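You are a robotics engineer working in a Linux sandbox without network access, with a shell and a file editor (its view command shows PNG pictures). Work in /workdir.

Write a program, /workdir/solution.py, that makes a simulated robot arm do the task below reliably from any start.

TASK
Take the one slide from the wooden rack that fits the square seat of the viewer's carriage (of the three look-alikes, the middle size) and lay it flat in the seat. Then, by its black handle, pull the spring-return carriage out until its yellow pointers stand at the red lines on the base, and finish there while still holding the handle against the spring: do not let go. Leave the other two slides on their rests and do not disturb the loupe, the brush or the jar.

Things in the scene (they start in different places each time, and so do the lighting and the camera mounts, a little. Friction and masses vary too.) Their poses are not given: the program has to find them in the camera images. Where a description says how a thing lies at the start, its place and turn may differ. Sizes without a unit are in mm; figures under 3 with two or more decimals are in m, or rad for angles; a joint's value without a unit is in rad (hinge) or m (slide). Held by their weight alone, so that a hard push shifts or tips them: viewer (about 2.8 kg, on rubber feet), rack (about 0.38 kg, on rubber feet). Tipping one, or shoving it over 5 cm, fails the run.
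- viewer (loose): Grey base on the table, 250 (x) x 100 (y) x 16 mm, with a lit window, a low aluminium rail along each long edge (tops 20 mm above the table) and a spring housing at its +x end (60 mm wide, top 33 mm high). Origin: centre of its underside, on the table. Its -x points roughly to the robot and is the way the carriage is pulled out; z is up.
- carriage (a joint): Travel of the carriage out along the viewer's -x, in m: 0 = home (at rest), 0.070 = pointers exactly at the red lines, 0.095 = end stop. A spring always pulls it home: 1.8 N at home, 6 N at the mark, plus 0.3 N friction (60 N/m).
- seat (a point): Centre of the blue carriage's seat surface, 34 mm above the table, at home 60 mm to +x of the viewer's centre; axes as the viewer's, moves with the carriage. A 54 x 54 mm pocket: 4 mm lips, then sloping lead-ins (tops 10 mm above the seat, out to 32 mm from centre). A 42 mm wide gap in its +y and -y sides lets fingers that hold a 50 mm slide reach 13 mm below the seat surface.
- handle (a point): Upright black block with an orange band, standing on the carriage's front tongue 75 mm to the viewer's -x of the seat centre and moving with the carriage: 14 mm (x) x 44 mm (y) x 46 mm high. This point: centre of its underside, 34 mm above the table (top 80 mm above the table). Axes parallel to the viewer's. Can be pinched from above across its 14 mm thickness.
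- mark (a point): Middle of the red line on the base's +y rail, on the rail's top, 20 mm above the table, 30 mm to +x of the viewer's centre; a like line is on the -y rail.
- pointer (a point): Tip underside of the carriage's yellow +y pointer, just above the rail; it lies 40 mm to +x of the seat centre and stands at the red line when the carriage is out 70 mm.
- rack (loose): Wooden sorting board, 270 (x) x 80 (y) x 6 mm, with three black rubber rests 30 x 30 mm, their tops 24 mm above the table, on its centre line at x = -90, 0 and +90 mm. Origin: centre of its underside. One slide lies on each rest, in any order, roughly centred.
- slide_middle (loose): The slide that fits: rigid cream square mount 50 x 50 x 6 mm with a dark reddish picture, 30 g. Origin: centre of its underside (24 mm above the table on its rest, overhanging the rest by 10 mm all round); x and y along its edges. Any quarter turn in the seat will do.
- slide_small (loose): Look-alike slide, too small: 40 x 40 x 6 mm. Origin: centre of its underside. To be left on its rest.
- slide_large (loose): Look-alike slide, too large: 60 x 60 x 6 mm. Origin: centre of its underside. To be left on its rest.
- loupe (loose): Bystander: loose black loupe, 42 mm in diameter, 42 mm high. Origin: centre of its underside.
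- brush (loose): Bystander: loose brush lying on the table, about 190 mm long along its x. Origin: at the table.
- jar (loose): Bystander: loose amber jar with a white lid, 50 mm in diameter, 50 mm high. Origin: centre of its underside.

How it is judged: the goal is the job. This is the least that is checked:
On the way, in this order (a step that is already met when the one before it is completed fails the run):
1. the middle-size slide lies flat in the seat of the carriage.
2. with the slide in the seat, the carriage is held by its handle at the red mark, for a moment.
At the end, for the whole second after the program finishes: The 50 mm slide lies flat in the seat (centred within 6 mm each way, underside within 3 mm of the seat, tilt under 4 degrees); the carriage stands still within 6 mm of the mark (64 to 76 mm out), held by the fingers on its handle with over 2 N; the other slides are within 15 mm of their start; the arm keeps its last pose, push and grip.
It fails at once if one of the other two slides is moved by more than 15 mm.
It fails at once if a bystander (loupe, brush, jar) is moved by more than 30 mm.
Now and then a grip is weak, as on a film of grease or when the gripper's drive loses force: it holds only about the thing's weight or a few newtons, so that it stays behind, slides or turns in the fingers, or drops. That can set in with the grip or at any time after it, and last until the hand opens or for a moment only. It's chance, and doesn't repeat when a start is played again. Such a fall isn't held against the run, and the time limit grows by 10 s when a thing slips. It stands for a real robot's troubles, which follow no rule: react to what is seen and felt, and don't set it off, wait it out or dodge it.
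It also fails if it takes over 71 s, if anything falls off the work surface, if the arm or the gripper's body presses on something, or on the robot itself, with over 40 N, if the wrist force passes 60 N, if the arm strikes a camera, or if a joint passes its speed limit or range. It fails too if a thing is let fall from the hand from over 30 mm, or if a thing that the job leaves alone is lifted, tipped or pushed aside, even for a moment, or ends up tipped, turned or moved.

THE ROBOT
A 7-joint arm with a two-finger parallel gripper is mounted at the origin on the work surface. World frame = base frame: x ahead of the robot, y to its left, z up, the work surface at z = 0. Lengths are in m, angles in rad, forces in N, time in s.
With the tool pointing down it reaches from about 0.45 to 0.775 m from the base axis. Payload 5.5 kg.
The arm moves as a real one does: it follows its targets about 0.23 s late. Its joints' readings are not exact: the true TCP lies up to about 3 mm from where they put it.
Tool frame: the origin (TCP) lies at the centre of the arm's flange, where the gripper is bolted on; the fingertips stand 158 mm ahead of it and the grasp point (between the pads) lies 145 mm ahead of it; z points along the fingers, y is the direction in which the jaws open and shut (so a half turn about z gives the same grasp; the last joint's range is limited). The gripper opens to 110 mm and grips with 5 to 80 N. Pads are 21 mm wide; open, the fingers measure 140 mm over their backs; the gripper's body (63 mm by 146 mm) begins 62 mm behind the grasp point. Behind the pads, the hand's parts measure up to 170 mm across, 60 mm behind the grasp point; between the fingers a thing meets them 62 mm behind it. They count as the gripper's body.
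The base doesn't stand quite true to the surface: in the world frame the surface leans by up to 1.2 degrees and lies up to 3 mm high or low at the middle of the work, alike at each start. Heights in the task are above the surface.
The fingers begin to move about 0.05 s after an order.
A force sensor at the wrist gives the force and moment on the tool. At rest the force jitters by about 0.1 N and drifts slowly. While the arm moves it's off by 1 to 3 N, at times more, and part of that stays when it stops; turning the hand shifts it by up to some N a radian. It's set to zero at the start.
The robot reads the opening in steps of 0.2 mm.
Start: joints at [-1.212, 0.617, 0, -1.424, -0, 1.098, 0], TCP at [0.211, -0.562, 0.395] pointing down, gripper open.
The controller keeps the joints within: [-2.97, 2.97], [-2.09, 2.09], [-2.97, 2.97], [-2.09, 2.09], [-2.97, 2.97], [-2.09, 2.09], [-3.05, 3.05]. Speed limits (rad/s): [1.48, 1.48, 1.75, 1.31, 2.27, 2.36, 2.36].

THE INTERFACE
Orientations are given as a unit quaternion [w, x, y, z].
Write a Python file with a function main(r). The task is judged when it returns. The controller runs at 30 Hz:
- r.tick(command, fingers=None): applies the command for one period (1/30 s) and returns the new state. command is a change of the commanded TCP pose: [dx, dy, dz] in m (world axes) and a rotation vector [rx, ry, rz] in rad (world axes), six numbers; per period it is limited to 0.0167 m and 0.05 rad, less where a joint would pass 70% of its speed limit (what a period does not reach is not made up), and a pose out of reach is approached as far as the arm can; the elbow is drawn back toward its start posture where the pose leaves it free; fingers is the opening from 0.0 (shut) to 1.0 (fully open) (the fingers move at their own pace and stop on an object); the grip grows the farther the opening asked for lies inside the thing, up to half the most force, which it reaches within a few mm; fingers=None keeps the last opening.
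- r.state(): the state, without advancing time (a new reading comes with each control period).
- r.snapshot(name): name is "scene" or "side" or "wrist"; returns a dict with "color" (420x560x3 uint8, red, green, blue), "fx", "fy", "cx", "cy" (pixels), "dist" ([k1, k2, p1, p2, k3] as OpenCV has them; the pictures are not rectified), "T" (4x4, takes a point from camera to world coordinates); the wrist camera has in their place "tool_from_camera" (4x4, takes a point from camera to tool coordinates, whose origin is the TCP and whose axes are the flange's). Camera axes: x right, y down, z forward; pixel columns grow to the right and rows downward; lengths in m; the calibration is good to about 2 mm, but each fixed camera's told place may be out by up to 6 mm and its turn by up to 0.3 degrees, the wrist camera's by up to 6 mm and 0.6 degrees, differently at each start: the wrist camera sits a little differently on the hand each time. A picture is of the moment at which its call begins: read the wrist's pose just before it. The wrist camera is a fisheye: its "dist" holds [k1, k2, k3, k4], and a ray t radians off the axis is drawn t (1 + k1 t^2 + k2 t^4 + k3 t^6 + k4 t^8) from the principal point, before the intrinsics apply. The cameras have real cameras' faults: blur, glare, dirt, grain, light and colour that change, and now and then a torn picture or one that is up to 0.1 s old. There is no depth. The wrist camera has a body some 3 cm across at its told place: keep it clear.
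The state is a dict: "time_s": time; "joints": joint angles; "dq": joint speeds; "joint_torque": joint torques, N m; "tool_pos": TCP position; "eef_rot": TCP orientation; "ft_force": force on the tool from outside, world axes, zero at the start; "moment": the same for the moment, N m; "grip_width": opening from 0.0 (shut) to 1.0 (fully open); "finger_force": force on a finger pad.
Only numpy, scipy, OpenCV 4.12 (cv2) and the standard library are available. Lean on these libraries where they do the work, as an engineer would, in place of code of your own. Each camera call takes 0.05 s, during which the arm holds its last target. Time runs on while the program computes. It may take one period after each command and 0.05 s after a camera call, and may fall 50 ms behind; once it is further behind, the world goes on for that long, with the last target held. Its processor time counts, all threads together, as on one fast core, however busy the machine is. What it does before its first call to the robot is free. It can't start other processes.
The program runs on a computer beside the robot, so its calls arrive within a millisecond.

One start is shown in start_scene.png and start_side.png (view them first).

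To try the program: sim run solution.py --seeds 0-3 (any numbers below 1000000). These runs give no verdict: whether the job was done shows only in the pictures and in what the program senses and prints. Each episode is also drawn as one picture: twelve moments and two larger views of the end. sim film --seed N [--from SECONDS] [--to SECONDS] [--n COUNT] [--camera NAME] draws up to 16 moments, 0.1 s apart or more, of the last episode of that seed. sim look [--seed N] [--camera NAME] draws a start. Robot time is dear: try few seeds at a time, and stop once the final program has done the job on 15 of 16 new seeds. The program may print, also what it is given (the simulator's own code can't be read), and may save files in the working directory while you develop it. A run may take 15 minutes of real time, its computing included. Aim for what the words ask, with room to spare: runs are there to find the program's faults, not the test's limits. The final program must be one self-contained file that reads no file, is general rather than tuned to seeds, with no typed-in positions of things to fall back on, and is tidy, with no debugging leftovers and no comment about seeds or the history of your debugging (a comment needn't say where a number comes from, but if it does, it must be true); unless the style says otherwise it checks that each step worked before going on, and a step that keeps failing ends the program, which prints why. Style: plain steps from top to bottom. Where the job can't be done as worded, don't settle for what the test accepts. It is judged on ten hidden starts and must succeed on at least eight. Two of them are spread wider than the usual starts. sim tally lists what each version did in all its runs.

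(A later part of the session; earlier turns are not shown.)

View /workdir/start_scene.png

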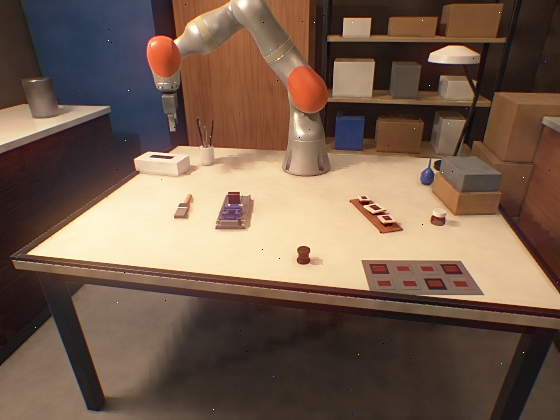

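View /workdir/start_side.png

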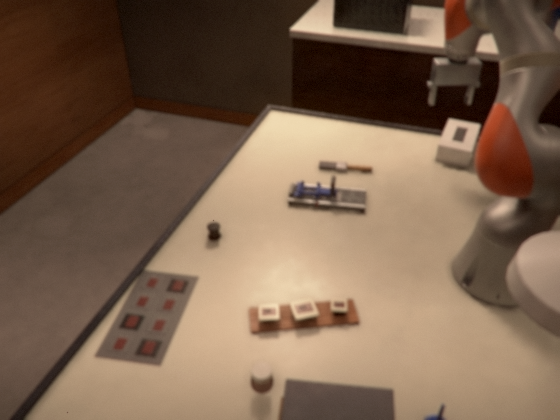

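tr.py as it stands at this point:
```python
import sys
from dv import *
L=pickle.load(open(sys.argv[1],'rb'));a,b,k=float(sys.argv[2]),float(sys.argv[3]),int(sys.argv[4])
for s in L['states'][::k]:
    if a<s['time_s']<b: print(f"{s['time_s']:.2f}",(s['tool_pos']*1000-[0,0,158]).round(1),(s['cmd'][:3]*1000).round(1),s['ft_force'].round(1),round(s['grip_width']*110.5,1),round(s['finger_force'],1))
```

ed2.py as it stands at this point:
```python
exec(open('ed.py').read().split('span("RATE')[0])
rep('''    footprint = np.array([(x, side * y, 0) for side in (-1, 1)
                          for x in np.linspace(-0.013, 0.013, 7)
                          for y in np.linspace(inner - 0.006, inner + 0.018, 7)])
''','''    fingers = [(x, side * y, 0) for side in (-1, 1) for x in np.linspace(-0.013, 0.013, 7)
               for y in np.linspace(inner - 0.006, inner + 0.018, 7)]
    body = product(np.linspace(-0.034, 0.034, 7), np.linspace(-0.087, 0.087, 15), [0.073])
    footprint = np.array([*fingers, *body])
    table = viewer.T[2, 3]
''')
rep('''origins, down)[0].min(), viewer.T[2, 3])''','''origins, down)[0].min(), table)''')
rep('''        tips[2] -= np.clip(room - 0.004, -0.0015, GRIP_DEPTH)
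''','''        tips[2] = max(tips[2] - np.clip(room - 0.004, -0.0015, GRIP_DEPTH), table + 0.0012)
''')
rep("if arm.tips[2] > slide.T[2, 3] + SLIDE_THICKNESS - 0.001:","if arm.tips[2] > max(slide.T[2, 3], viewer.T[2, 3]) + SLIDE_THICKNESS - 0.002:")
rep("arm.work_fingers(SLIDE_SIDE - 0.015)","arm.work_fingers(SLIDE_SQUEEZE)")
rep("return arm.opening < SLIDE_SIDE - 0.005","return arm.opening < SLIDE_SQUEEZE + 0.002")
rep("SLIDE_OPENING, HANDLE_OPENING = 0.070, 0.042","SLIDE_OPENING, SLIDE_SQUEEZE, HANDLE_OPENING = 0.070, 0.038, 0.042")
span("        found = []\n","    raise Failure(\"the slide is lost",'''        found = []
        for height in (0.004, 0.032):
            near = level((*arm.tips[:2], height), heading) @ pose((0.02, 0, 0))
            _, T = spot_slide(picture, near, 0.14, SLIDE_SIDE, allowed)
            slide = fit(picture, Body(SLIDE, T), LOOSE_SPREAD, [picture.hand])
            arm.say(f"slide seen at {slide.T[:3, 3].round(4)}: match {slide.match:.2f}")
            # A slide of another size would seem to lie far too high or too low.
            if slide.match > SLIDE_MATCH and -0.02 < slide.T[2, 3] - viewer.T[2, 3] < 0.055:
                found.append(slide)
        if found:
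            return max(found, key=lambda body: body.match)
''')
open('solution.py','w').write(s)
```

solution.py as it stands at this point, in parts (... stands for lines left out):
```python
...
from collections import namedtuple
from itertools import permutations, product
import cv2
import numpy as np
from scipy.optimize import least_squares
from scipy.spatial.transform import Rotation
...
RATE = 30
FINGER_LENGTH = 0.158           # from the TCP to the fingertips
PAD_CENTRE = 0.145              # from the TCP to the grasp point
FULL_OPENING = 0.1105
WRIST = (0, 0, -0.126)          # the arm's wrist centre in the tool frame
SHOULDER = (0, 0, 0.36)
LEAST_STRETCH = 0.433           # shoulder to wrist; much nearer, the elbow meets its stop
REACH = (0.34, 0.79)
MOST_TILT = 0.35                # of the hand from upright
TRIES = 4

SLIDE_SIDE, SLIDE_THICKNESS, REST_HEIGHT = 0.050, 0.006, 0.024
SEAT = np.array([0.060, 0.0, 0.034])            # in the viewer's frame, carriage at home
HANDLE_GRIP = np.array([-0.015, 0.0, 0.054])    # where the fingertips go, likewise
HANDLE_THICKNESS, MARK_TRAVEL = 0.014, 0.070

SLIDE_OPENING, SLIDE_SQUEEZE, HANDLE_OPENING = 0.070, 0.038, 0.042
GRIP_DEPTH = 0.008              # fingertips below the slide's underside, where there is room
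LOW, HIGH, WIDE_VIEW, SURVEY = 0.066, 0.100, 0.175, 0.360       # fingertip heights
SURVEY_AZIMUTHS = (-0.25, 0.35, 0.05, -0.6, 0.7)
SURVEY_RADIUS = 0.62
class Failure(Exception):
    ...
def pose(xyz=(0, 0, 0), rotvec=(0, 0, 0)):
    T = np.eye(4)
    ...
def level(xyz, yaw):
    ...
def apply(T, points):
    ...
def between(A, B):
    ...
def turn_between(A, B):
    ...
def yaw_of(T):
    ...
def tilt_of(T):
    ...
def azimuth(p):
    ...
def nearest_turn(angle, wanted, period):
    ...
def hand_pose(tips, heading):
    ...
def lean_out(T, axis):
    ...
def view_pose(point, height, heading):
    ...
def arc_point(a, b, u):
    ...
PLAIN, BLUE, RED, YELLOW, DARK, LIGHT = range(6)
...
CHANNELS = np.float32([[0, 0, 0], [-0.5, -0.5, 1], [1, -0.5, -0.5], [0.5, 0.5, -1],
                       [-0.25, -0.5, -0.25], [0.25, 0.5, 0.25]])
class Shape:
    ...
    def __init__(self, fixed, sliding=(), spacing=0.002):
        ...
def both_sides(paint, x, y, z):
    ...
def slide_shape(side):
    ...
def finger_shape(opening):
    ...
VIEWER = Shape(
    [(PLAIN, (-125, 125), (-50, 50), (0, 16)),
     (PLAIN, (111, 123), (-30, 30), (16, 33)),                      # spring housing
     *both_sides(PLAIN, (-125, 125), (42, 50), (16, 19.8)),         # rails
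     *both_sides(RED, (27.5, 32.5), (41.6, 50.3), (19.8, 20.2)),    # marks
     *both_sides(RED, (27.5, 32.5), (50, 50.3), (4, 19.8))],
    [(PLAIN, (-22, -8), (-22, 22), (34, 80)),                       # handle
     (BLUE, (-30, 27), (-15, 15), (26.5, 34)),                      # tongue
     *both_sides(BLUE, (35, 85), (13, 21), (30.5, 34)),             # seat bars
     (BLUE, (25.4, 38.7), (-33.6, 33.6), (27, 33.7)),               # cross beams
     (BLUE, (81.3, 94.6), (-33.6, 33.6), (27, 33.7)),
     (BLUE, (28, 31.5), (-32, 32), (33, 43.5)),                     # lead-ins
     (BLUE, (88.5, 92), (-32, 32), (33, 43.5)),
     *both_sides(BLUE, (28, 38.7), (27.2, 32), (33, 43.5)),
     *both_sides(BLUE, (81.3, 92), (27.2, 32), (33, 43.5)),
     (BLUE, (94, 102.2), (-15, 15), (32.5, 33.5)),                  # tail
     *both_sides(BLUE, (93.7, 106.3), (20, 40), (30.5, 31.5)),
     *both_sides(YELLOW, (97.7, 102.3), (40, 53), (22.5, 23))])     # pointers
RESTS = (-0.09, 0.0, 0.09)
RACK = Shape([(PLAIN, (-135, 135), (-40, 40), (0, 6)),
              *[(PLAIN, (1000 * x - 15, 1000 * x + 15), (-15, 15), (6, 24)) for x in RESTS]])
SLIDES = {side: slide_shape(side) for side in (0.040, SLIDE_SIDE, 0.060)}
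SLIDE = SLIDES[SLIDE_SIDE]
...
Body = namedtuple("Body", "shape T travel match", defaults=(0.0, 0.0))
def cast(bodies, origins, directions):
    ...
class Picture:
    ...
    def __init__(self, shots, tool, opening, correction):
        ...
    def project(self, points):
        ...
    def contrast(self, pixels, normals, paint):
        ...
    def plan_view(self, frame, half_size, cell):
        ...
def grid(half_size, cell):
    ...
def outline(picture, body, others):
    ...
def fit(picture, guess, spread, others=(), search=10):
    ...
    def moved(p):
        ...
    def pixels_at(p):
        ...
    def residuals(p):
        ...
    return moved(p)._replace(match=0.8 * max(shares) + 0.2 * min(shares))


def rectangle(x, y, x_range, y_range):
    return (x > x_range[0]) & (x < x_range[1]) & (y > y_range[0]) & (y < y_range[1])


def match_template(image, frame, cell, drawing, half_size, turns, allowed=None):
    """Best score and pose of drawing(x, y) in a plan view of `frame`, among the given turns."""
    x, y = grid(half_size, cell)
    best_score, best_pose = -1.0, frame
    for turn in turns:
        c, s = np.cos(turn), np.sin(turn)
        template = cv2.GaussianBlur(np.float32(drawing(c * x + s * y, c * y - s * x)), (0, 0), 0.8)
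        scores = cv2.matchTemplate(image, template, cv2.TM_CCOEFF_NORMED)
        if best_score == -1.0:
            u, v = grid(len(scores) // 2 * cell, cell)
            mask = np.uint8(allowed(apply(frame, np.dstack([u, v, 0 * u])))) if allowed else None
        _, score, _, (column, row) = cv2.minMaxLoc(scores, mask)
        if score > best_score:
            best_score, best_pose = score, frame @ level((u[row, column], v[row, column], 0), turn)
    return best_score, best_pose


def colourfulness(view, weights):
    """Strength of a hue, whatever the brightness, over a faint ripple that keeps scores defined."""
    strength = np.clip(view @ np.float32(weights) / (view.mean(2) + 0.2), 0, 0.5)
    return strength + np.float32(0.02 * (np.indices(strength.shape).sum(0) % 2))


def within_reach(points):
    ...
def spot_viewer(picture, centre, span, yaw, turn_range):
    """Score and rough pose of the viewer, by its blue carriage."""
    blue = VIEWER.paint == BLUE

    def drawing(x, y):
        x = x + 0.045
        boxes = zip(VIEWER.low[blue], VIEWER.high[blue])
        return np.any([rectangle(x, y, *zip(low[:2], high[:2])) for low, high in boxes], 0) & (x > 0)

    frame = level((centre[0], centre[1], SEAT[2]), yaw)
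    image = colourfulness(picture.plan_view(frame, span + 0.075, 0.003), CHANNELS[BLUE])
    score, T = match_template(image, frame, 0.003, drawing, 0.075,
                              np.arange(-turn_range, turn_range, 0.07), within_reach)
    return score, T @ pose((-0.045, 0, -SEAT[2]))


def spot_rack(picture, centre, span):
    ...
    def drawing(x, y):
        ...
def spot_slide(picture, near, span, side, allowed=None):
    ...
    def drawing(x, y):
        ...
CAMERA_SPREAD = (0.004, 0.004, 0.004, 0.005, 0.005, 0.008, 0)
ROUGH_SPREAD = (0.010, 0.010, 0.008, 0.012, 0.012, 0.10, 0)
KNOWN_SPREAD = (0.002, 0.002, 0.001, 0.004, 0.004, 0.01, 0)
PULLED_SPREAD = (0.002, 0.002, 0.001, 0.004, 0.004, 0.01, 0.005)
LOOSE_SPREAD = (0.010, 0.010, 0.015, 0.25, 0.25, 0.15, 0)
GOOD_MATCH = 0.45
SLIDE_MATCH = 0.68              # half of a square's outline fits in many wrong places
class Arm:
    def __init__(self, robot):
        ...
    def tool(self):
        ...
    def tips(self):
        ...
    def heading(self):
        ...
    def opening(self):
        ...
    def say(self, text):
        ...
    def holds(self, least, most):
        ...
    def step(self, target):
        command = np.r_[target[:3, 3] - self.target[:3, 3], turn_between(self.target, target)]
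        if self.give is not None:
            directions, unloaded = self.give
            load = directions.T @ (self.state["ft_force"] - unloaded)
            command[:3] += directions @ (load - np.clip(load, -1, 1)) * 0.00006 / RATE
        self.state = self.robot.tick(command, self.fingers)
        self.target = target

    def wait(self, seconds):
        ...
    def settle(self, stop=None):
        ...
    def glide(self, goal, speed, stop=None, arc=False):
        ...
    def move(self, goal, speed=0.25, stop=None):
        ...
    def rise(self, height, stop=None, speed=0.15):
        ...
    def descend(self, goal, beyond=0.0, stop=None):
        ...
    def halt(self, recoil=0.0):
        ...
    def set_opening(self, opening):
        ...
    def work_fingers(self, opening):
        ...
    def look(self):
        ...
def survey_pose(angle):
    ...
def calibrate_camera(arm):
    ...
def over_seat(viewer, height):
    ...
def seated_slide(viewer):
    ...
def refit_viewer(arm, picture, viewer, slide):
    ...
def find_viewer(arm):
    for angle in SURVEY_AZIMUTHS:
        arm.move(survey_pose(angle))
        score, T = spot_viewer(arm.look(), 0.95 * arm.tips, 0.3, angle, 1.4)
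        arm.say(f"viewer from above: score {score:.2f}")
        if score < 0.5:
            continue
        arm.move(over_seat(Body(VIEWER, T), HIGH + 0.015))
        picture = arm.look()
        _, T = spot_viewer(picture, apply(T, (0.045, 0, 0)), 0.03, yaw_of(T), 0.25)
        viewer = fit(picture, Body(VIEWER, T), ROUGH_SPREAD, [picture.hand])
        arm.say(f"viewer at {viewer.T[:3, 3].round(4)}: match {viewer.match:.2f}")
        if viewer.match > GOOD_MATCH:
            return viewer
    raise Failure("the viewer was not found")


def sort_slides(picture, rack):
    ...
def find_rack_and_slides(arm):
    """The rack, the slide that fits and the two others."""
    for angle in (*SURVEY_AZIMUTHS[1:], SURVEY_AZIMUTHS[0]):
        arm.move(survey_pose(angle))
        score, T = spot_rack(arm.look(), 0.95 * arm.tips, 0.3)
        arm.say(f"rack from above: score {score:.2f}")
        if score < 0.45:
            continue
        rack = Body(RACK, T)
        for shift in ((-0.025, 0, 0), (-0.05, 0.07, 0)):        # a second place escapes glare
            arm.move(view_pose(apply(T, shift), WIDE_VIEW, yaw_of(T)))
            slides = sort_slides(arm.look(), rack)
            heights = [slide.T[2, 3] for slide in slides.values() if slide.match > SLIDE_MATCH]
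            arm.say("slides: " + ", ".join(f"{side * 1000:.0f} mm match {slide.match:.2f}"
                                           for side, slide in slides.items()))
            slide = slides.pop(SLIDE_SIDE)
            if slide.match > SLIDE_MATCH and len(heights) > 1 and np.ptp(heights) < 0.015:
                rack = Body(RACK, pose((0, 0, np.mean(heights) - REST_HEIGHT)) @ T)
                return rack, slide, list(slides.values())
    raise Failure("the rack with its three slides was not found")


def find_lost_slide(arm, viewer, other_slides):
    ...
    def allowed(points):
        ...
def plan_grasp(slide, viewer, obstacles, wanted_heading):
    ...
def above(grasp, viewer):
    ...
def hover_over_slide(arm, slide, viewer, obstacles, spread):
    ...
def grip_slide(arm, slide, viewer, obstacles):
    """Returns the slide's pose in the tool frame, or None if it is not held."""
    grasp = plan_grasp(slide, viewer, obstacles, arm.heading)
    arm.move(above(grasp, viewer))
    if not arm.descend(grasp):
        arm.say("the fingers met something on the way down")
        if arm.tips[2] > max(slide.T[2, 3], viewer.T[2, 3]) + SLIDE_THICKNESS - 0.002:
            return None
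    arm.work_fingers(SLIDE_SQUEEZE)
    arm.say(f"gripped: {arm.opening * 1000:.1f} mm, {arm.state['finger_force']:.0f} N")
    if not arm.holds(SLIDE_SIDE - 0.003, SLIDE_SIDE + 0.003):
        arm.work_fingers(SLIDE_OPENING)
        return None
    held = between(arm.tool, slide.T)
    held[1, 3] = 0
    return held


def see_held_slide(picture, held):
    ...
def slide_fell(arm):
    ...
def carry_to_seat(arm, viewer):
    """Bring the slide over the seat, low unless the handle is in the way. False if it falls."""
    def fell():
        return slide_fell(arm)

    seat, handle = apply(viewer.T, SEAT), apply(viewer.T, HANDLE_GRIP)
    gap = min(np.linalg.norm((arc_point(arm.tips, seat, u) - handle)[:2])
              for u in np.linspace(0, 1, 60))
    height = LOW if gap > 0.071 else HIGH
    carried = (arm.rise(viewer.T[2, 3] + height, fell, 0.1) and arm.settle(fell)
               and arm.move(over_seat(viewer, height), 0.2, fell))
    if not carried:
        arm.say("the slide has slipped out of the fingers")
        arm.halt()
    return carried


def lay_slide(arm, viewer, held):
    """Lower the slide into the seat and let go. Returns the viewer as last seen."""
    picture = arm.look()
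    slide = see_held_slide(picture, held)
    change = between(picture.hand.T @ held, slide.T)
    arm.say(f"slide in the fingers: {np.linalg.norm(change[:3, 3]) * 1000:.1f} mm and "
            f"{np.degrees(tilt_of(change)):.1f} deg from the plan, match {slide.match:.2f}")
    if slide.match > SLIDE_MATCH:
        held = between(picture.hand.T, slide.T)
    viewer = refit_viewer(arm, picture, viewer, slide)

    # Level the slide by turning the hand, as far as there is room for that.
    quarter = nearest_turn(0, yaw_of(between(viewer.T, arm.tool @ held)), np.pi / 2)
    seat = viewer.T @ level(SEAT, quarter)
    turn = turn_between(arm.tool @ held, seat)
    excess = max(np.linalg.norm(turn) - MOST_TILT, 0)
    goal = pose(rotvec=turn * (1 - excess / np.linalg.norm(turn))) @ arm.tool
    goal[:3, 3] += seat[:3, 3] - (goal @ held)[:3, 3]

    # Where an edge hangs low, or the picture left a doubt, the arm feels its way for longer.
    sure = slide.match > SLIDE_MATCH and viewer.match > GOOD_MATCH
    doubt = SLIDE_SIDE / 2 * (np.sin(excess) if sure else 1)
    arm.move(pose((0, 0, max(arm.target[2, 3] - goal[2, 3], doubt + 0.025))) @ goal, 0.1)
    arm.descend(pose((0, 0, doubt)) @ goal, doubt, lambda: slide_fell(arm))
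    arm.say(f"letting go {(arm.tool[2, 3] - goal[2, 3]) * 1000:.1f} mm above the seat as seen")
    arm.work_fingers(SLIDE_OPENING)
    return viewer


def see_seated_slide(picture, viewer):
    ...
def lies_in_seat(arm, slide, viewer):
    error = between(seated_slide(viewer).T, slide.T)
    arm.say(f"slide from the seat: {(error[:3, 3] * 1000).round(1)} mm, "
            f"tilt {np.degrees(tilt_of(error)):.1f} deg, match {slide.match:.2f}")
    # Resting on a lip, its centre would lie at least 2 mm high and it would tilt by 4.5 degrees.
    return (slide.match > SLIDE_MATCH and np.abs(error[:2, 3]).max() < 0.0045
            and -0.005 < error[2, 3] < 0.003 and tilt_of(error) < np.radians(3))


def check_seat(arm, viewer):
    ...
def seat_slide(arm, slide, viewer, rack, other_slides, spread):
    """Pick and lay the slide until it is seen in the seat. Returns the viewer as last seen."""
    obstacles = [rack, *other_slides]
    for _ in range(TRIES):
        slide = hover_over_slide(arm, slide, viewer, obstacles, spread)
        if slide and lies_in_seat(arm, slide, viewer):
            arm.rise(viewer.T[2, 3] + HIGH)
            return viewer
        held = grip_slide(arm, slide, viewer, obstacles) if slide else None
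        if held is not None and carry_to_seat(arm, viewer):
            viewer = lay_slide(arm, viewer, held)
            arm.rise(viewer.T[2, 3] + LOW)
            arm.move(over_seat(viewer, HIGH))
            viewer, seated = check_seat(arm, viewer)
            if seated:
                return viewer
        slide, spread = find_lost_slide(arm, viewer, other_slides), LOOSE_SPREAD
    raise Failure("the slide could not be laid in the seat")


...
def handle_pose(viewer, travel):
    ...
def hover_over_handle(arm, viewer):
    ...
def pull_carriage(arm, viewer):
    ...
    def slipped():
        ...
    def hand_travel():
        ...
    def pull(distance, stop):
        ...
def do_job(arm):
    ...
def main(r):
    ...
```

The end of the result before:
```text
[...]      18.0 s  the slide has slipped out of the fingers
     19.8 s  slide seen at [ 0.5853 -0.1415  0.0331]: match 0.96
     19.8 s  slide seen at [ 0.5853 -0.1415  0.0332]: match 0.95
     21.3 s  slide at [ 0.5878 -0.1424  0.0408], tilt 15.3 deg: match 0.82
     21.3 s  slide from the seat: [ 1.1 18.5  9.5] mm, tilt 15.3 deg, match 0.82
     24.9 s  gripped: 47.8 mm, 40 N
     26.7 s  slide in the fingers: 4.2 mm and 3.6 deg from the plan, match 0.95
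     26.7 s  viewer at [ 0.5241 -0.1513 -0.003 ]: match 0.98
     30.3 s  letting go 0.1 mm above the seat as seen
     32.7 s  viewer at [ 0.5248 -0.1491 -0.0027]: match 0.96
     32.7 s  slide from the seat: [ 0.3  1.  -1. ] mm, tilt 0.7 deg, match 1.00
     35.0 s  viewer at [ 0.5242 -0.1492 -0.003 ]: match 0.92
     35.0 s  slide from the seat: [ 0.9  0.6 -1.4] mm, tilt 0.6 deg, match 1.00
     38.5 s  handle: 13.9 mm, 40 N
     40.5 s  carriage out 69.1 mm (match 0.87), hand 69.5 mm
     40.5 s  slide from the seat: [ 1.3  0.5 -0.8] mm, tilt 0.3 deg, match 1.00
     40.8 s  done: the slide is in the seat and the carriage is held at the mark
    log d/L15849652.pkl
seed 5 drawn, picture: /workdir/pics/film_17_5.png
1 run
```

```bash
cd /workdir; python3 tr.py d/L15849652.pkl 24.4 31.3 1 | awk -F'[][]' '{split($6,f," "); if (f[1]^2+f[2]^2+f[3]^2>16) print}'; sim film --seed 5 --from 20.5 --to 32 --n 12 --camera wrist
```

```text
30.43 [ 592.  -116.5   22.1] [0. 0. 0.] [ -4.6 -15.9  10.7] 63.4 8.4
30.46 [ 591.9 -117.    22.3] [0. 0. 0.] [ -5.2 -14.3  16.6] 66.7 10.6
30.49 [ 591.9 -117.4   22.5] [0. 0. 0.] [ -6.1 -16.5  18.3] 68.2 11.7
30.52 [ 591.9 -117.5   22.6] [0. 0. 0.] [ -6.1 -16.6  18.7] 68.9 12.2
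30.56 [ 591.9 -117.6   22.6] [0. 0. 0.] [ -6.3 -16.3  19.3] 69.4 12.4
30.59 [ 591.9 -117.6   22.6] [0. 0. 0.] [ -6.8 -16.4  19.6] 69.6 12.5
30.62 [ 591.9 -117.7   22.7] [0. 0. 0.] [ -6.8 -16.4  19.5] 69.6 12.6
30.66 [ 591.9 -117.7   22.7] [0. 0. 0.] [ -6.5 -16.5  19.8] 69.6 12.6
30.69 [ 591.9 -117.7   22.7] [0. 0. 1.] [ -6.9 -16.6  19.7] 69.6 12.6
30.73 [ 591.9 -117.7   22.7] [0.  0.  2.6] [ -6.4 -16.9  18.9] 69.8 12.4
30.76 [ 591.9 -117.7   22.8] [0.  0.  3.8] [ -5.5 -17.1  14.8] 69.8 10.6
30.79 [ 591.9 -117.6   23.1] [0.  0.  4.6] [ -3.1 -12.8   5.2] 69.8 5.5
picture: /workdir/pics/part_0_5.png
```

View /workdir/pics/part_0_5.png

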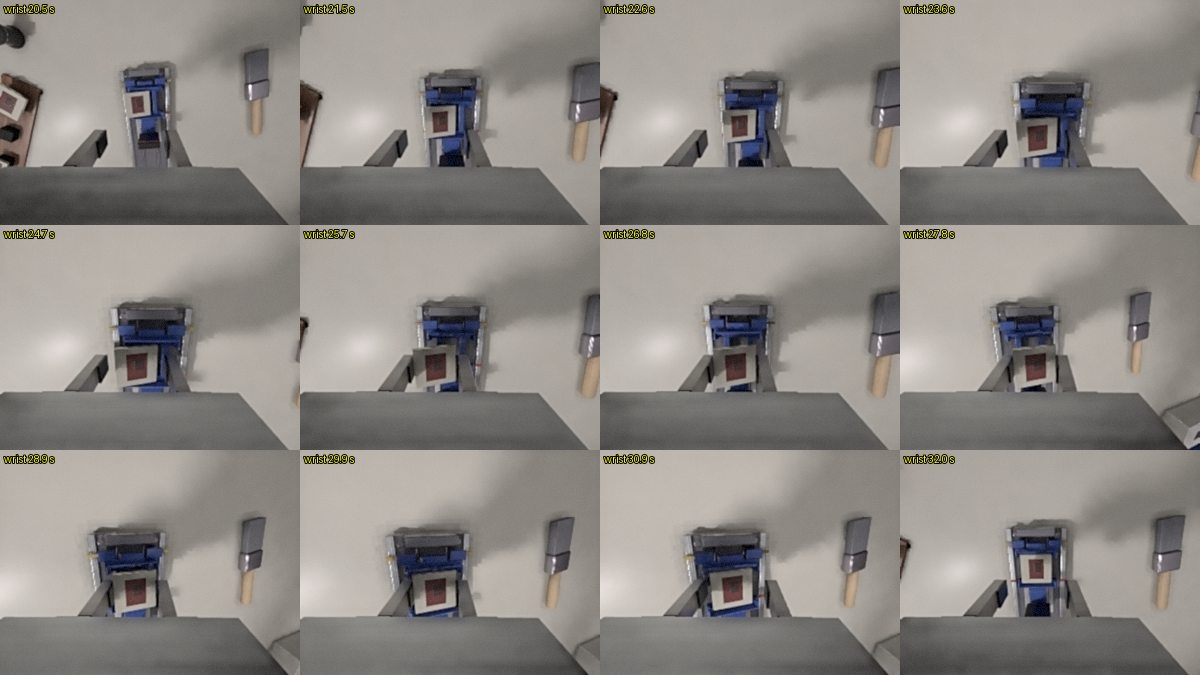

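```bash
cd /workdir; cat > ed2.py <<'E'
exec(open('ed.py').read().split('span("RATE')[0])
rep('''as seen")
    arm.work_fingers(SLIDE_OPENING)
    return viewer''','''as seen")
    arm.work_fingers(SLIDE_SIDE + 0.008)        # no wider: a tilted finger would meet the rail
    arm.rise(viewer.T[2, 3] + LOW)
    return viewer''')
rep('''            arm.rise(viewer.T[2, 3] + LOW)
            arm.move(over_seat''','''            arm.move(over_seat''')
rep("arm.holds(SLIDE_SIDE - 0.003,","arm.holds(SLIDE_SIDE - 0.005,")
rep("if score < 0.45:","if score < 0.55:")
span("def match_template","def colourfulness",'''def match_template(image, frame, cell, drawing, half_size, turns, allowed=None):
    """Best score and pose of drawing(x, y) in a plan view of `frame`, among the given turns.

    `allowed` tells for world points whether the drawing's centre may lie there.
    """
    x, y = grid(half_size, cell)
    u, v = grid((len(image) - len(x)) // 2 * cell, cell)
    mask = np.uint8(allowed(apply(frame, np.dstack([u, v, 0 * u])))) if allowed else None
    matches = []
    for turn in turns:
        c, s = np.cos(turn), np.sin(turn)
        template = cv2.GaussianBlur(np.float32(drawing(c * x + s * y, c * y - s * x)), (0, 0), 0.8)
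        scores = cv2.matchTemplate(image, template, cv2.TM_CCOEFF_NORMED)
        _, score, _, (column, row) = cv2.minMaxLoc(scores, mask)
        matches.append((score, frame @ level((u[row, column], v[row, column], 0), turn)))
    return max(matches, key=lambda match: match[0])


''')
rep("(load - np.clip(load, -1, 1)) * 0.00006 / RATE","(load - np.clip(load, -1, 1)) * GIVE / RATE")
rep("TRIES = 4\n","GIVE = 0.00006                  # m/s per N, when the hand yields to a push\nTRIES = 4\n")
rep('''        x = x + 0.045
        boxes = zip(VIEWER.low[blue], VIEWER.high[blue])
        return np.any([rectangle(x, y, *zip(low[:2], high[:2])) for low, high in boxes], 0) & (x > 0)
''','''        x = x + CARRIAGE_MIDDLE[0]
        parts = [rectangle(x, y, *zip(low[:2], high[:2]))
                 for low, high in zip(VIEWER.low[blue], VIEWER.high[blue])]
        return np.any(parts, 0) & (x > 0)       # the handle hides the rest
''')
rep("T @ pose((-0.045, 0, -SEAT[2]))","T @ pose(-CARRIAGE_MIDDLE)")
rep("apply(T, (0.045, 0, 0))","apply(T, CARRIAGE_MIDDLE)")
rep("HANDLE_GRIP = ","CARRIAGE_MIDDLE = np.array([0.045, 0.0, 0.034])\nHANDLE_GRIP = ")
open('solution.py','w').write(s)
E
python3 ed2.py; python3 -m pyflakes solution.py 2>&1|head; awk 'length>100' solution.py; sim run solution.py --seeds 100-107 > r1.txt; grep -E "^seed .*(ran|stopped)|peaks|slipped|met some|steady|stopped|done|carriage out|Error|Trace" r1.txt
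```

```text
seed 100: ran (32.08 s, 0.25 s of it while the program computed)
  peaks (forces smoothed over 0.04 s; joint_speed as a share of its limit): {'wrist_N': 8.57, 'joint_speed': 0.5}
     30.4 s  carriage out 69.1 mm (match 0.77), hand 69.5 mm
     30.8 s  done: the slide is in the seat and the carriage is held at the mark
seed 101: ran (33.37 s, 0.14 s of it while the program computed)
  peaks (forces smoothed over 0.04 s; joint_speed as a share of its limit): {'wrist_N': 6.94, 'joint_speed': 0.52}
     31.8 s  carriage out 69.0 mm (match 0.86), hand 69.5 mm
     32.1 s  done: the slide is in the seat and the carriage is held at the mark
seed 102: ran (32.72 s, 0.19 s of it while the program computed)
  peaks (forces smoothed over 0.04 s; joint_speed as a share of its limit): {'wrist_N': 7.77, 'joint_speed': 0.55}
     31.1 s  carriage out 68.7 mm (match 0.72), hand 69.5 mm
     31.4 s  done: the slide is in the seat and the carriage is held at the mark
seed 103: ran (32.47 s, 0.14 s of it while the program computed)
  peaks (forces smoothed over 0.04 s; joint_speed as a share of its limit): {'wrist_N': 7.47, 'joint_speed': 0.68}
     30.9 s  carriage out 68.8 mm (match 0.88), hand 69.4 mm
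     31.2 s  done: the slide is in the seat and the carriage is held at the mark
seed 104: ran (33.42 s, 0.25 s of it while the program computed)
  peaks (forces smoothed over 0.04 s; joint_speed as a share of its limit): {'wrist_N': 8.43, 'joint_speed': 0.49}
     31.7 s  carriage out 68.7 mm (match 0.84), hand 69.5 mm
     32.1 s  done: the slide is in the seat and the carriage is held at the mark
seed 105: ran (31.97 s, 0.3 s of it while the program computed)
  peaks (forces smoothed over 0.04 s; joint_speed as a share of its limit): {'wrist_N': 7.24, 'joint_speed': 0.58}
     30.4 s  carriage out 68.9 mm (match 0.85), hand 69.5 mm
     30.7 s  done: the slide is in the seat and the carriage is held at the mark
seed 106: ran (32.62 s, 0.29 s of it while the program computed)
  peaks (forces smoothed over 0.04 s; joint_speed as a share of its limit): {'wrist_N': 7.56, 'joint_speed': 0.52}
     30.9 s  carriage out 69.0 mm (match 0.89), hand 69.5 mm
     31.3 s  done: the slide is in the seat and the carriage is held at the mark
seed 107: ran (33.78 s, 0.28 s of it while the program computed)
  peaks (forces smoothed over 0.04 s; joint_speed as a share of its limit): {'wrist_N': 6.86, 'joint_speed': 0.69}
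     32.2 s  carriage out 69.1 mm (match 0.83), hand 69.5 mm
     32.5 s  done: the slide is in the seat and the carriage is held at the mark
```

```bash
cd /workdir; sim run solution.py --seeds 108-115 > r2.txt; grep -E "^seed .*(ran|stopped)|peaks|slipped|met some|steady|stopped|done|carriage out|Error|Trace" r2.txt; python3 -c "
import cv2,numpy as np,re
f=re.findall(r'picture: (\S+)',open('r1.txt').read()+open('r2.txt').read())
im=[cv2.imread(x) for x in f]
w=[i[800:1060,170:600] for i in im]; s=[i[760:1080,740:1160] for i in im]
cv2.imwrite('m.png',np.vstack([np.hstack(w[i:i+4]) for i in range(0,16,4)]))
cv2.imwrite('m2.png',np.vstack([np.hstack(s[i:i+4]) for i in range(0,16,4)]))"; cat r1.txt r2.txt | grep -oE "(finger pads: match|viewer from above: score|rack from above: score) [0-9.]+" | sort | awk '{k=$1; if(!(k in m)){m[k]=1;print}}'; cat r1.txt r2.txt | grep "viewer at" | awk '{print $NF}' | sort | head -3
```

View /workdir/m.png

View /workdir/m2.png

```text
seed 108: ran (33.47 s, 0.28 s of it while the program computed)
  peaks (forces smoothed over 0.04 s; joint_speed as a share of its limit): {'wrist_N': 8.98, 'joint_speed': 0.69}
     31.8 s  carriage out 68.9 mm (match 0.82), hand 69.4 mm
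     32.2 s  done: the slide is in the seat and the carriage is held at the mark
seed 109: ran (32.42 s, 0.26 s of it while the program computed)
  peaks (forces smoothed over 0.04 s; joint_speed as a share of its limit): {'wrist_N': 10.3, 'joint_speed': 0.57}
     30.8 s  carriage out 69.3 mm (match 0.83), hand 69.5 mm
     31.1 s  done: the slide is in the seat and the carriage is held at the mark
seed 110: ran (32.61 s, 0.38 s of it while the program computed)
  peaks (forces smoothed over 0.04 s; joint_speed as a share of its limit): {'wrist_N': 8.39, 'joint_speed': 0.61}
     30.9 s  carriage out 69.1 mm (match 0.85), hand 69.5 mm
     31.3 s  done: the slide is in the seat and the carriage is held at the mark
seed 111: ran (39.37 s, 0.4 s of it while the program computed)
  peaks (forces smoothed over 0.04 s; joint_speed as a share of its limit): {'wrist_N': 9.33, 'joint_speed': 0.51}
     15.1 s  the slide has slipped out of the fingers
     37.7 s  carriage out 69.3 mm (match 0.83), hand 69.4 mm
     38.1 s  done: the slide is in the seat and the carriage is held at the mark
seed 112: ran (33.47 s, 0.24 s of it while the program computed)
  peaks (forces smoothed over 0.04 s; joint_speed as a share of its limit): {'wrist_N': 8.82, 'joint_speed': 0.69}
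     31.8 s  carriage out 69.0 mm (match 0.78), hand 69.5 mm
     32.2 s  done: the slide is in the seat and the carriage is held at the mark
seed 113: ran (34.28 s, 0.12 s of it while the program computed)
  peaks (forces smoothed over 0.04 s; joint_speed as a share of its limit): {'wrist_N': 8.39, 'joint_speed': 0.67}
     32.7 s  carriage out 69.1 mm (match 0.68), hand 69.5 mm
     33.0 s  done: the slide is in the seat and the carriage is held at the mark
seed 114: ran (34.69 s, 0.33 s of it while the program computed)
  peaks (forces smoothed over 0.04 s; joint_speed as a share of its limit): {'wrist_N': 7.68, 'joint_speed': 0.61}
     33.0 s  carriage out 69.1 mm (match 0.79), hand 69.5 mm
     33.4 s  done: the slide is in the seat and the carriage is held at the mark
seed 115: ran (41.34 s, 0.34 s of it while the program computed)
  peaks (forces smoothed over 0.04 s; joint_speed as a share of its limit): {'wrist_N': 7.84, 'joint_speed': 0.69}
     16.6 s  the slide has slipped out of the fingers
     39.7 s  carriage out 69.8 mm (match 0.85), hand 69.5 mm
     40.0 s  done: the slide is in the seat and the carriage is held at the mark
finger pads: match 0.92
rack from above: score 0.70
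viewer from above: score 0.83
0.74
0.75
0.78
```

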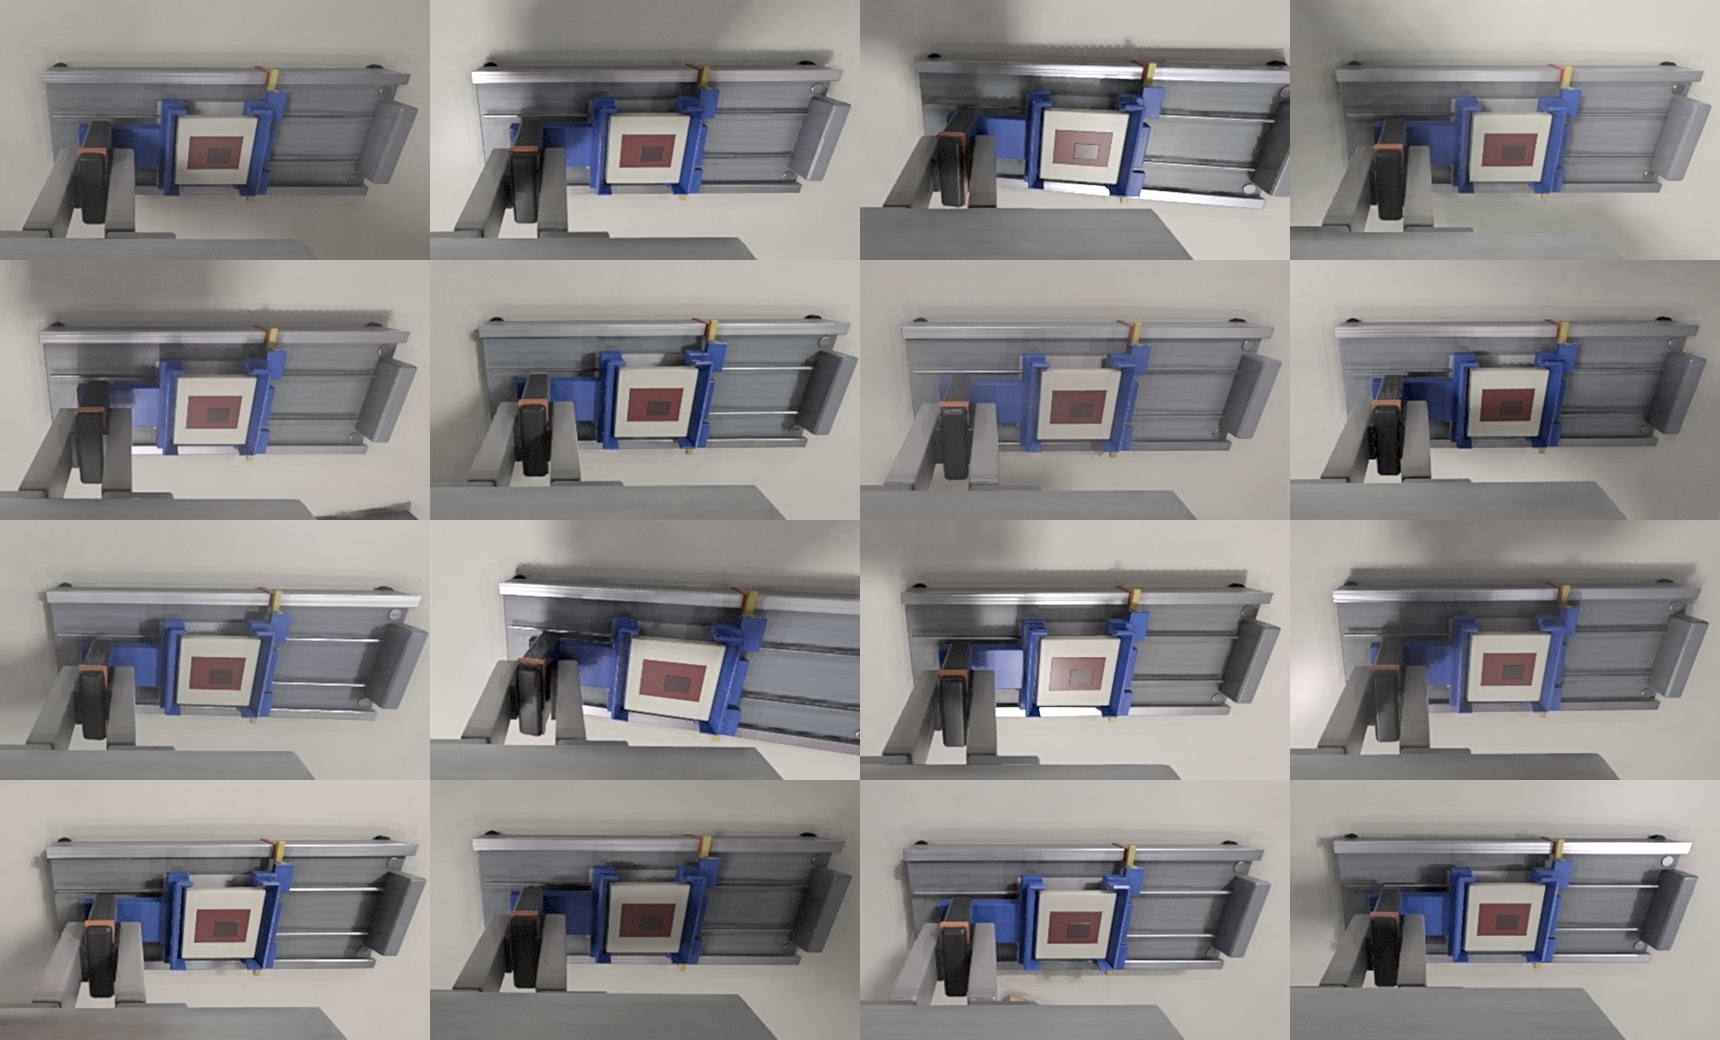

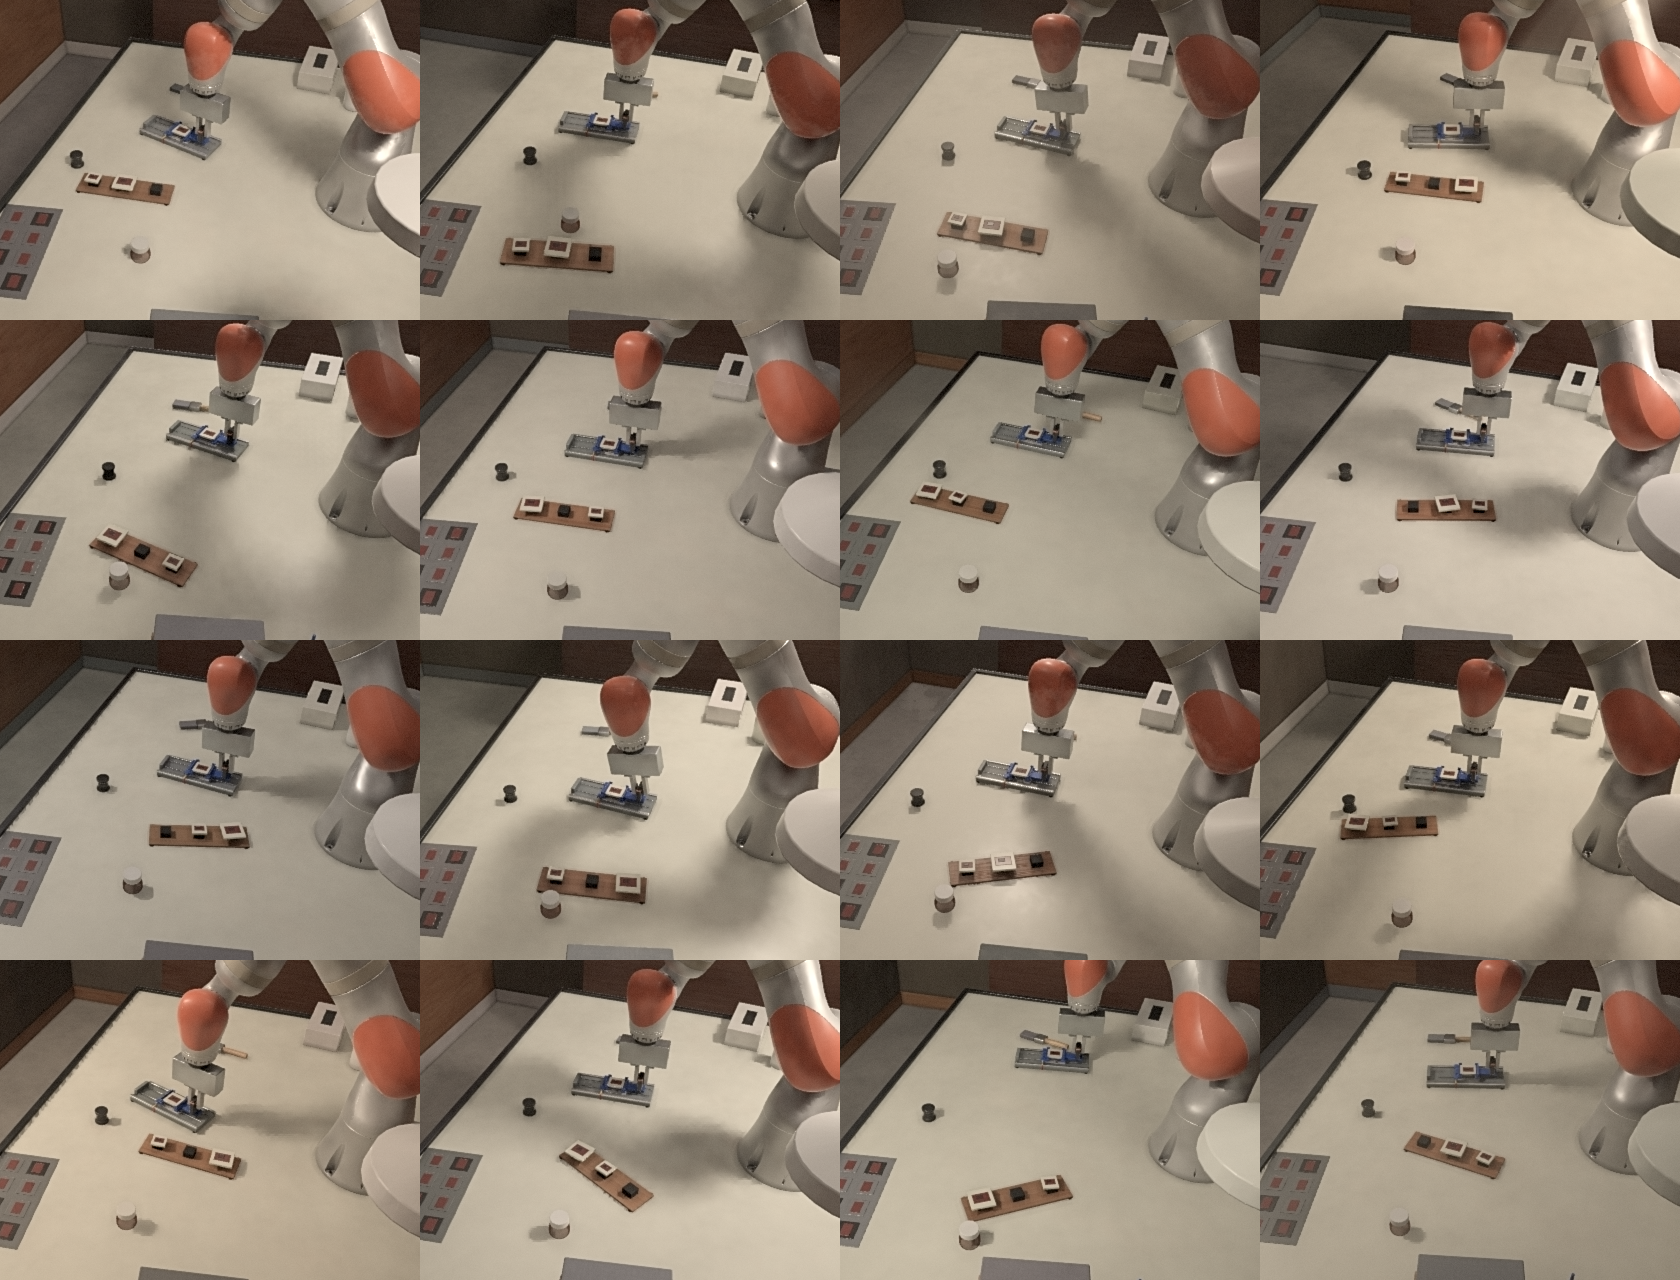

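```bash
cd /workdir; awk '/^seed (111|115): /{p=1} /^seed (112|108) /||/^seed 112:/{p=0} p' r2.txt | grep -E "^seed|slide (at|seen|has)|gripped"; cat r1.txt r2.txt | grep "from the seat" | grep -v -E "[0-9]{2,3}\.[0-9 ]" | head -0; cat r1.txt r2.txt | grep -B1 "done:" | grep seat: ; sim tally; sed -n '330,460p' solution.py; grep -n -i -E "seed|open\(|pickle|debug" solution.py; wc -l solution.py
```

```text
seed 111: ran (39.37 s, 0.4 s of it while the program computed)
     11.0 s  slide at [0.529  0.0918 0.0208], tilt 0.2 deg: match 0.97
     14.6 s  gripped: 49.4 mm, 40 N
     15.1 s  the slide has slipped out of the fingers
     17.3 s  slide seen at [0.529  0.0917 0.0192]: match 1.00
     17.3 s  slide seen at [0.5291 0.0917 0.0196]: match 1.00
     18.7 s  slide at [0.5289 0.0915 0.0208], tilt 0.1 deg: match 0.95
     22.4 s  gripped: 49.4 mm, 40 N
seed 115: ran (41.34 s, 0.34 s of it while the program computed)
     12.5 s  slide at [0.5352 0.1551 0.0209], tilt 0.1 deg: match 1.00
     16.1 s  gripped: 49.4 mm, 40 N
     16.6 s  the slide has slipped out of the fingers
     18.8 s  slide seen at [0.5354 0.1569 0.0203]: match 1.00
     18.8 s  slide seen at [0.692  0.0692 0.0304]: match 0.45
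     20.2 s  slide at [0.5351 0.1556 0.0208], tilt 0.7 deg: match 1.00
     23.9 s  gripped: 49.4 mm, 40 N
     30.4 s  slide from the seat: [ 1.  -0.4 -1.1] mm, tilt 0.0 deg, match 0.96
     31.8 s  slide from the seat: [ 1.2 -0.2 -1.1] mm, tilt 0.5 deg, match 1.00
     31.1 s  slide from the seat: [ 0.9 -0.6 -1.5] mm, tilt 0.4 deg, match 1.00
     30.9 s  slide from the seat: [ 0.9 -0.3 -1. ] mm, tilt 0.1 deg, match 1.00
     31.7 s  slide from the seat: [ 0.7 -0.2 -0.8] mm, tilt 0.3 deg, match 1.00
     30.4 s  slide from the seat: [ 1.3 -0.1 -1. ] mm, tilt 0.2 deg, match 0.98
     30.9 s  slide from the seat: [ 0.8  0.3 -0.6] mm, tilt 0.4 deg, match 1.00
     32.2 s  slide from the seat: [ 1.2 -0.1 -0.9] mm, tilt 0.6 deg, match 0.98
     31.8 s  slide from the seat: [ 1.6 -0.4 -1.3] mm, tilt 0.2 deg, match 1.00
     30.8 s  slide from the seat: [ 1.3 -0.4 -1. ] mm, tilt 0.5 deg, match 1.00
     30.9 s  slide from the seat: [ 1.3 -0.4 -1. ] mm, tilt 0.2 deg, match 0.96
     37.7 s  slide from the seat: [ 1.5  0.  -0.4] mm, tilt 0.8 deg, match 0.98
     31.8 s  slide from the seat: [ 1.3 -0.3 -1.2] mm, tilt 0.1 deg, match 1.00
     32.7 s  slide from the seat: [ 1.2 -0.4 -0.7] mm, tilt 0.2 deg, match 1.00
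     33.0 s  slide from the seat: [ 1.4 -0.4 -1.1] mm, tilt 0.4 deg, match 1.00
     39.7 s  slide from the seat: [ 1.8 -0.  -1.1] mm, tilt 0.5 deg, match 1.00
version 1, ex1.py: 1 runs, on seeds 0; peak wrist force 0 N, highest fall 0 mm, largest shift of a thing to be left alone 0 mm
version 2, ex2.py: 1 runs, on seeds 0; peak wrist force 3 N, highest fall 0 mm, largest shift of a thing to be left alone 0 mm
version 3, dev.py: 2 runs, on seeds 0-1; peak wrist force 20 N, highest fall 0 mm, largest shift of a thing to be left alone 0 mm
version 4, dev.py: 6 runs, on seeds 2-7; peak wrist force 60 N, highest fall 0 mm, largest shift of a thing to be left alone 0 mm
version 5, dev.py: 1 runs, on seeds 6; peak wrist force 8 N, highest fall 0 mm, largest shift of a thing to be left alone 0 mm
version 6, dev.py: 1 runs, on seeds 8; peak wrist force 9 N, highest fall 60 mm, largest shift of a thing to be left alone 0 mm
version 7, dev.py: 1 runs, on seeds 10; peak wrist force 8 N, highest fall 28 mm, largest shift of a thing to be left alone 0 mm
version 8, dev.py: 1 runs, on seeds 9; peak wrist force 28 N, highest fall 43 mm, largest shift of a thing to be left alone 0 mm
version 9, dev.py: 1 runs, on seeds 11; peak wrist force 7 N, highest fall 5 mm, largest shift of a thing to be left alone 0 mm
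version 10, dev.py: 1 runs, on seeds 2; peak wrist force 8 N, highest fall 60 mm, largest shift of a thing to be left alone 0 mm
version 11, dev.py: 1 runs, on seeds 5; peak wrist force 26 N, highest fall 21 mm, largest shift of a thing to be left alone 0 mm
version 12, solution.py as it stands: 16 runs, on seeds 100-115; peak wrist force 10 N, highest fall 0 mm, largest shift of a thing to be left alone 0 mm
    found = seen & (np.abs(((pixels_at(p) - targets) * normals).sum(1)) < 1.2)
    # A slide's rim need not show against the table, nor its picture in a glare: either will do.
    shares = [found[part].mean() for part in (paint == LIGHT, paint != LIGHT) if part.sum() > 10]
    return moved(p)._replace(match=0.8 * max(shares) + 0.2 * min(shares))


def rectangle(x, y, x_range, y_range):
    return (x > x_range[0]) & (x < x_range[1]) & (y > y_range[0]) & (y < y_range[1])


def match_template(image, frame, cell, drawing, half_size, turns, allowed=None):
    """Best score and pose of drawing(x, y) in a plan view of `frame`, among the given turns.

    `allowed` tells for world points whether the drawing's centre may lie there.
    """
    x, y = grid(half_size, cell)
    u, v = grid((len(image) - len(x)) // 2 * cell, cell)
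    mask = np.uint8(allowed(apply(frame, np.dstack([u, v, 0 * u])))) if allowed else None
    matches = []
    for turn in turns:
        c, s = np.cos(turn), np.sin(turn)
        template = cv2.GaussianBlur(np.float32(drawing(c * x + s * y, c * y - s * x)), (0, 0), 0.8)
        scores = cv2.matchTemplate(image, template, cv2.TM_CCOEFF_NORMED)
        _, score, _, (column, row) = cv2.minMaxLoc(scores, mask)
        matches.append((score, frame @ level((u[row, column], v[row, column], 0), turn)))
    return max(matches, key=lambda match: match[0])


def colourfulness(view, weights):
    """Strength of a hue, whatever the brightness, over a faint ripple that keeps scores defined."""
    strength = np.clip(view @ np.float32(weights) / (view.mean(2) + 0.2), 0, 0.5)
    return strength + np.float32(0.02 * (np.indices(strength.shape).sum(0) % 2))


def within_reach(points):
    radius = np.hypot(points[..., 0], points[..., 1])
    return (radius > REACH[0]) & (radius < REACH[1] + 0.02)


def spot_viewer(picture, centre, span, yaw, turn_range):
    """Score and rough pose of the viewer, by its blue carriage."""
    blue = VIEWER.paint == BLUE

    def drawing(x, y):
        x = x + CARRIAGE_MIDDLE[0]
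        parts = [rectangle(x, y, *zip(low[:2], high[:2]))
                 for low, high in zip(VIEWER.low[blue], VIEWER.high[blue])]
        return np.any(parts, 0) & (x > 0)       # the handle hides the rest

    frame = level((centre[0], centre[1], SEAT[2]), yaw)
    image = colourfulness(picture.plan_view(frame, span + 0.075, 0.003), CHANNELS[BLUE])
    score, T = match_template(image, frame, 0.003, drawing, 0.075,
                              np.arange(-turn_range, turn_range, 0.07), within_reach)
    return score, T @ pose(-CARRIAGE_MIDDLE)


def spot_rack(picture, centre, span):
    """Score and rough pose of the rack, by its wood; its x points away from the robot."""
    def drawing(x, y):
        slides = np.any([rectangle(x - rest, y, (-0.024, 0.024), (-0.024, 0.024))
                         for rest in RESTS], 0)
        return rectangle(x, y, (-0.135, 0.135), (-0.04, 0.04)) * (1 - 0.6 * slides)

    frame = level((centre[0], centre[1], 0.008), azimuth(centre))
    image = colourfulness(picture.plan_view(frame, span + 0.15, 0.005), (1, 0, -1))
    score, T = match_template(image, frame, 0.005, drawing, 0.15,
                              np.arange(-np.pi / 2, np.pi / 2, 0.06), within_reach)
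    return score, T @ pose((0, 0, -0.008))


def spot_slide(picture, near, span, side, allowed=None):
    """Score and rough pose of a slide, by its picture, in the plane of the pose `near`."""
    def drawing(x, y):
        inside = rectangle(x / side, y / side, (-0.35, 0.35), (-0.25, 0.25))
        return np.dstack([inside, 0.5 * inside])

    frame = near @ pose((0, 0, SLIDE_THICKNESS))
    view = picture.plan_view(frame, span + 0.45 * side, 0.0015)
    image = np.dstack([view @ CHANNELS[DARK], colourfulness(view, CHANNELS[RED])])
    score, T = match_template(image, frame, 0.0015, drawing, 0.45 * side,
                              np.arange(0, np.pi, np.pi / 20), allowed)
    return score, T @ pose((0, 0, -SLIDE_THICKNESS))


# How far a guess may be off: x, y, z, three turns, travel.
CAMERA_SPREAD = (0.004, 0.004, 0.004, 0.005, 0.005, 0.008, 0)
ROUGH_SPREAD = (0.010, 0.010, 0.008, 0.012, 0.012, 0.10, 0)
KNOWN_SPREAD = (0.002, 0.002, 0.001, 0.004, 0.004, 0.01, 0)
PULLED_SPREAD = (0.002, 0.002, 0.001, 0.004, 0.004, 0.01, 0.005)
LOOSE_SPREAD = (0.010, 0.010, 0.015, 0.25, 0.25, 0.15, 0)
GOOD_MATCH = 0.45
SLIDE_MATCH = 0.68              # half of a square's outline fits in many wrong places


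# ---------------------------------------------------------------- the arm

class Arm:
    def __init__(self, robot):
        self.robot = robot
        self.state = robot.state()
        self.target = self.tool
        self.fingers = 1.0
        self.give = None        # directions in which to yield to a push, and the unloaded force
        self.camera_correction = np.eye(4)

    @property
    def tool(self):
        rotation = Rotation.from_quat(np.roll(self.state["eef_rot"], -1))
        return pose(self.state["tool_pos"], rotation.as_rotvec())

    @property
    def tips(self):
        return apply(self.tool, (0, 0, FINGER_LENGTH))

    @property
    def heading(self):
        return azimuth(-self.tool[:3, 0])

    @property
    def opening(self):
        return self.state["grip_width"] * FULL_OPENING

    def say(self, text):
        print(f"{self.state['time_s']:5.1f} s  {text}")

    def holds(self, least, most):
        return least < self.opening < most and self.state["finger_force"] > 10

    def step(self, target):
        command = np.r_[target[:3, 3] - self.target[:3, 3], turn_between(self.target, target)]
        if self.give is not None:
941 solution.py
```

```bash
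cd /workdir; grep -E "^(def|class) |^    def " solution.py | sort | uniq -d; tail -32 solution.py; rm -f dev.py ed.py ed2.py i?.txt t.py wl.txt m.png m2.png
```

```text
    def drawing(x, y):
        arm.give = None
    arm.work_fingers(max(HANDLE_OPENING, min(arm.opening + 0.01, FULL_OPENING)))
    arm.rise(viewer.T[2, 3] + HIGH)
    return False


# ---------------------------------------------------------------- the job

def do_job(arm):
    calibrate_camera(arm)
    viewer = find_viewer(arm)
    rack, slide, other_slides = find_rack_and_slides(arm)
    viewer = seat_slide(arm, slide, viewer, rack, other_slides, ROUGH_SPREAD)
    for _ in range(TRIES):
        viewer, seated = hover_over_handle(arm, viewer)
        if not seated:
            slide = find_lost_slide(arm, viewer, other_slides)
            viewer = seat_slide(arm, slide, viewer, rack, other_slides, LOOSE_SPREAD)
            viewer, _ = hover_over_handle(arm, viewer)
        if viewer.match > GOOD_MATCH and pull_carriage(arm, viewer):
            return
    raise Failure("the carriage could not be held at the mark")


def main(r):
    np.set_printoptions(suppress=True)
    arm = Arm(r)
    try:
        do_job(arm)
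        arm.say("done: the slide is in the seat and the carriage is held at the mark")
    except Failure as failure:
        arm.say(f"stopped: {failure}")
```

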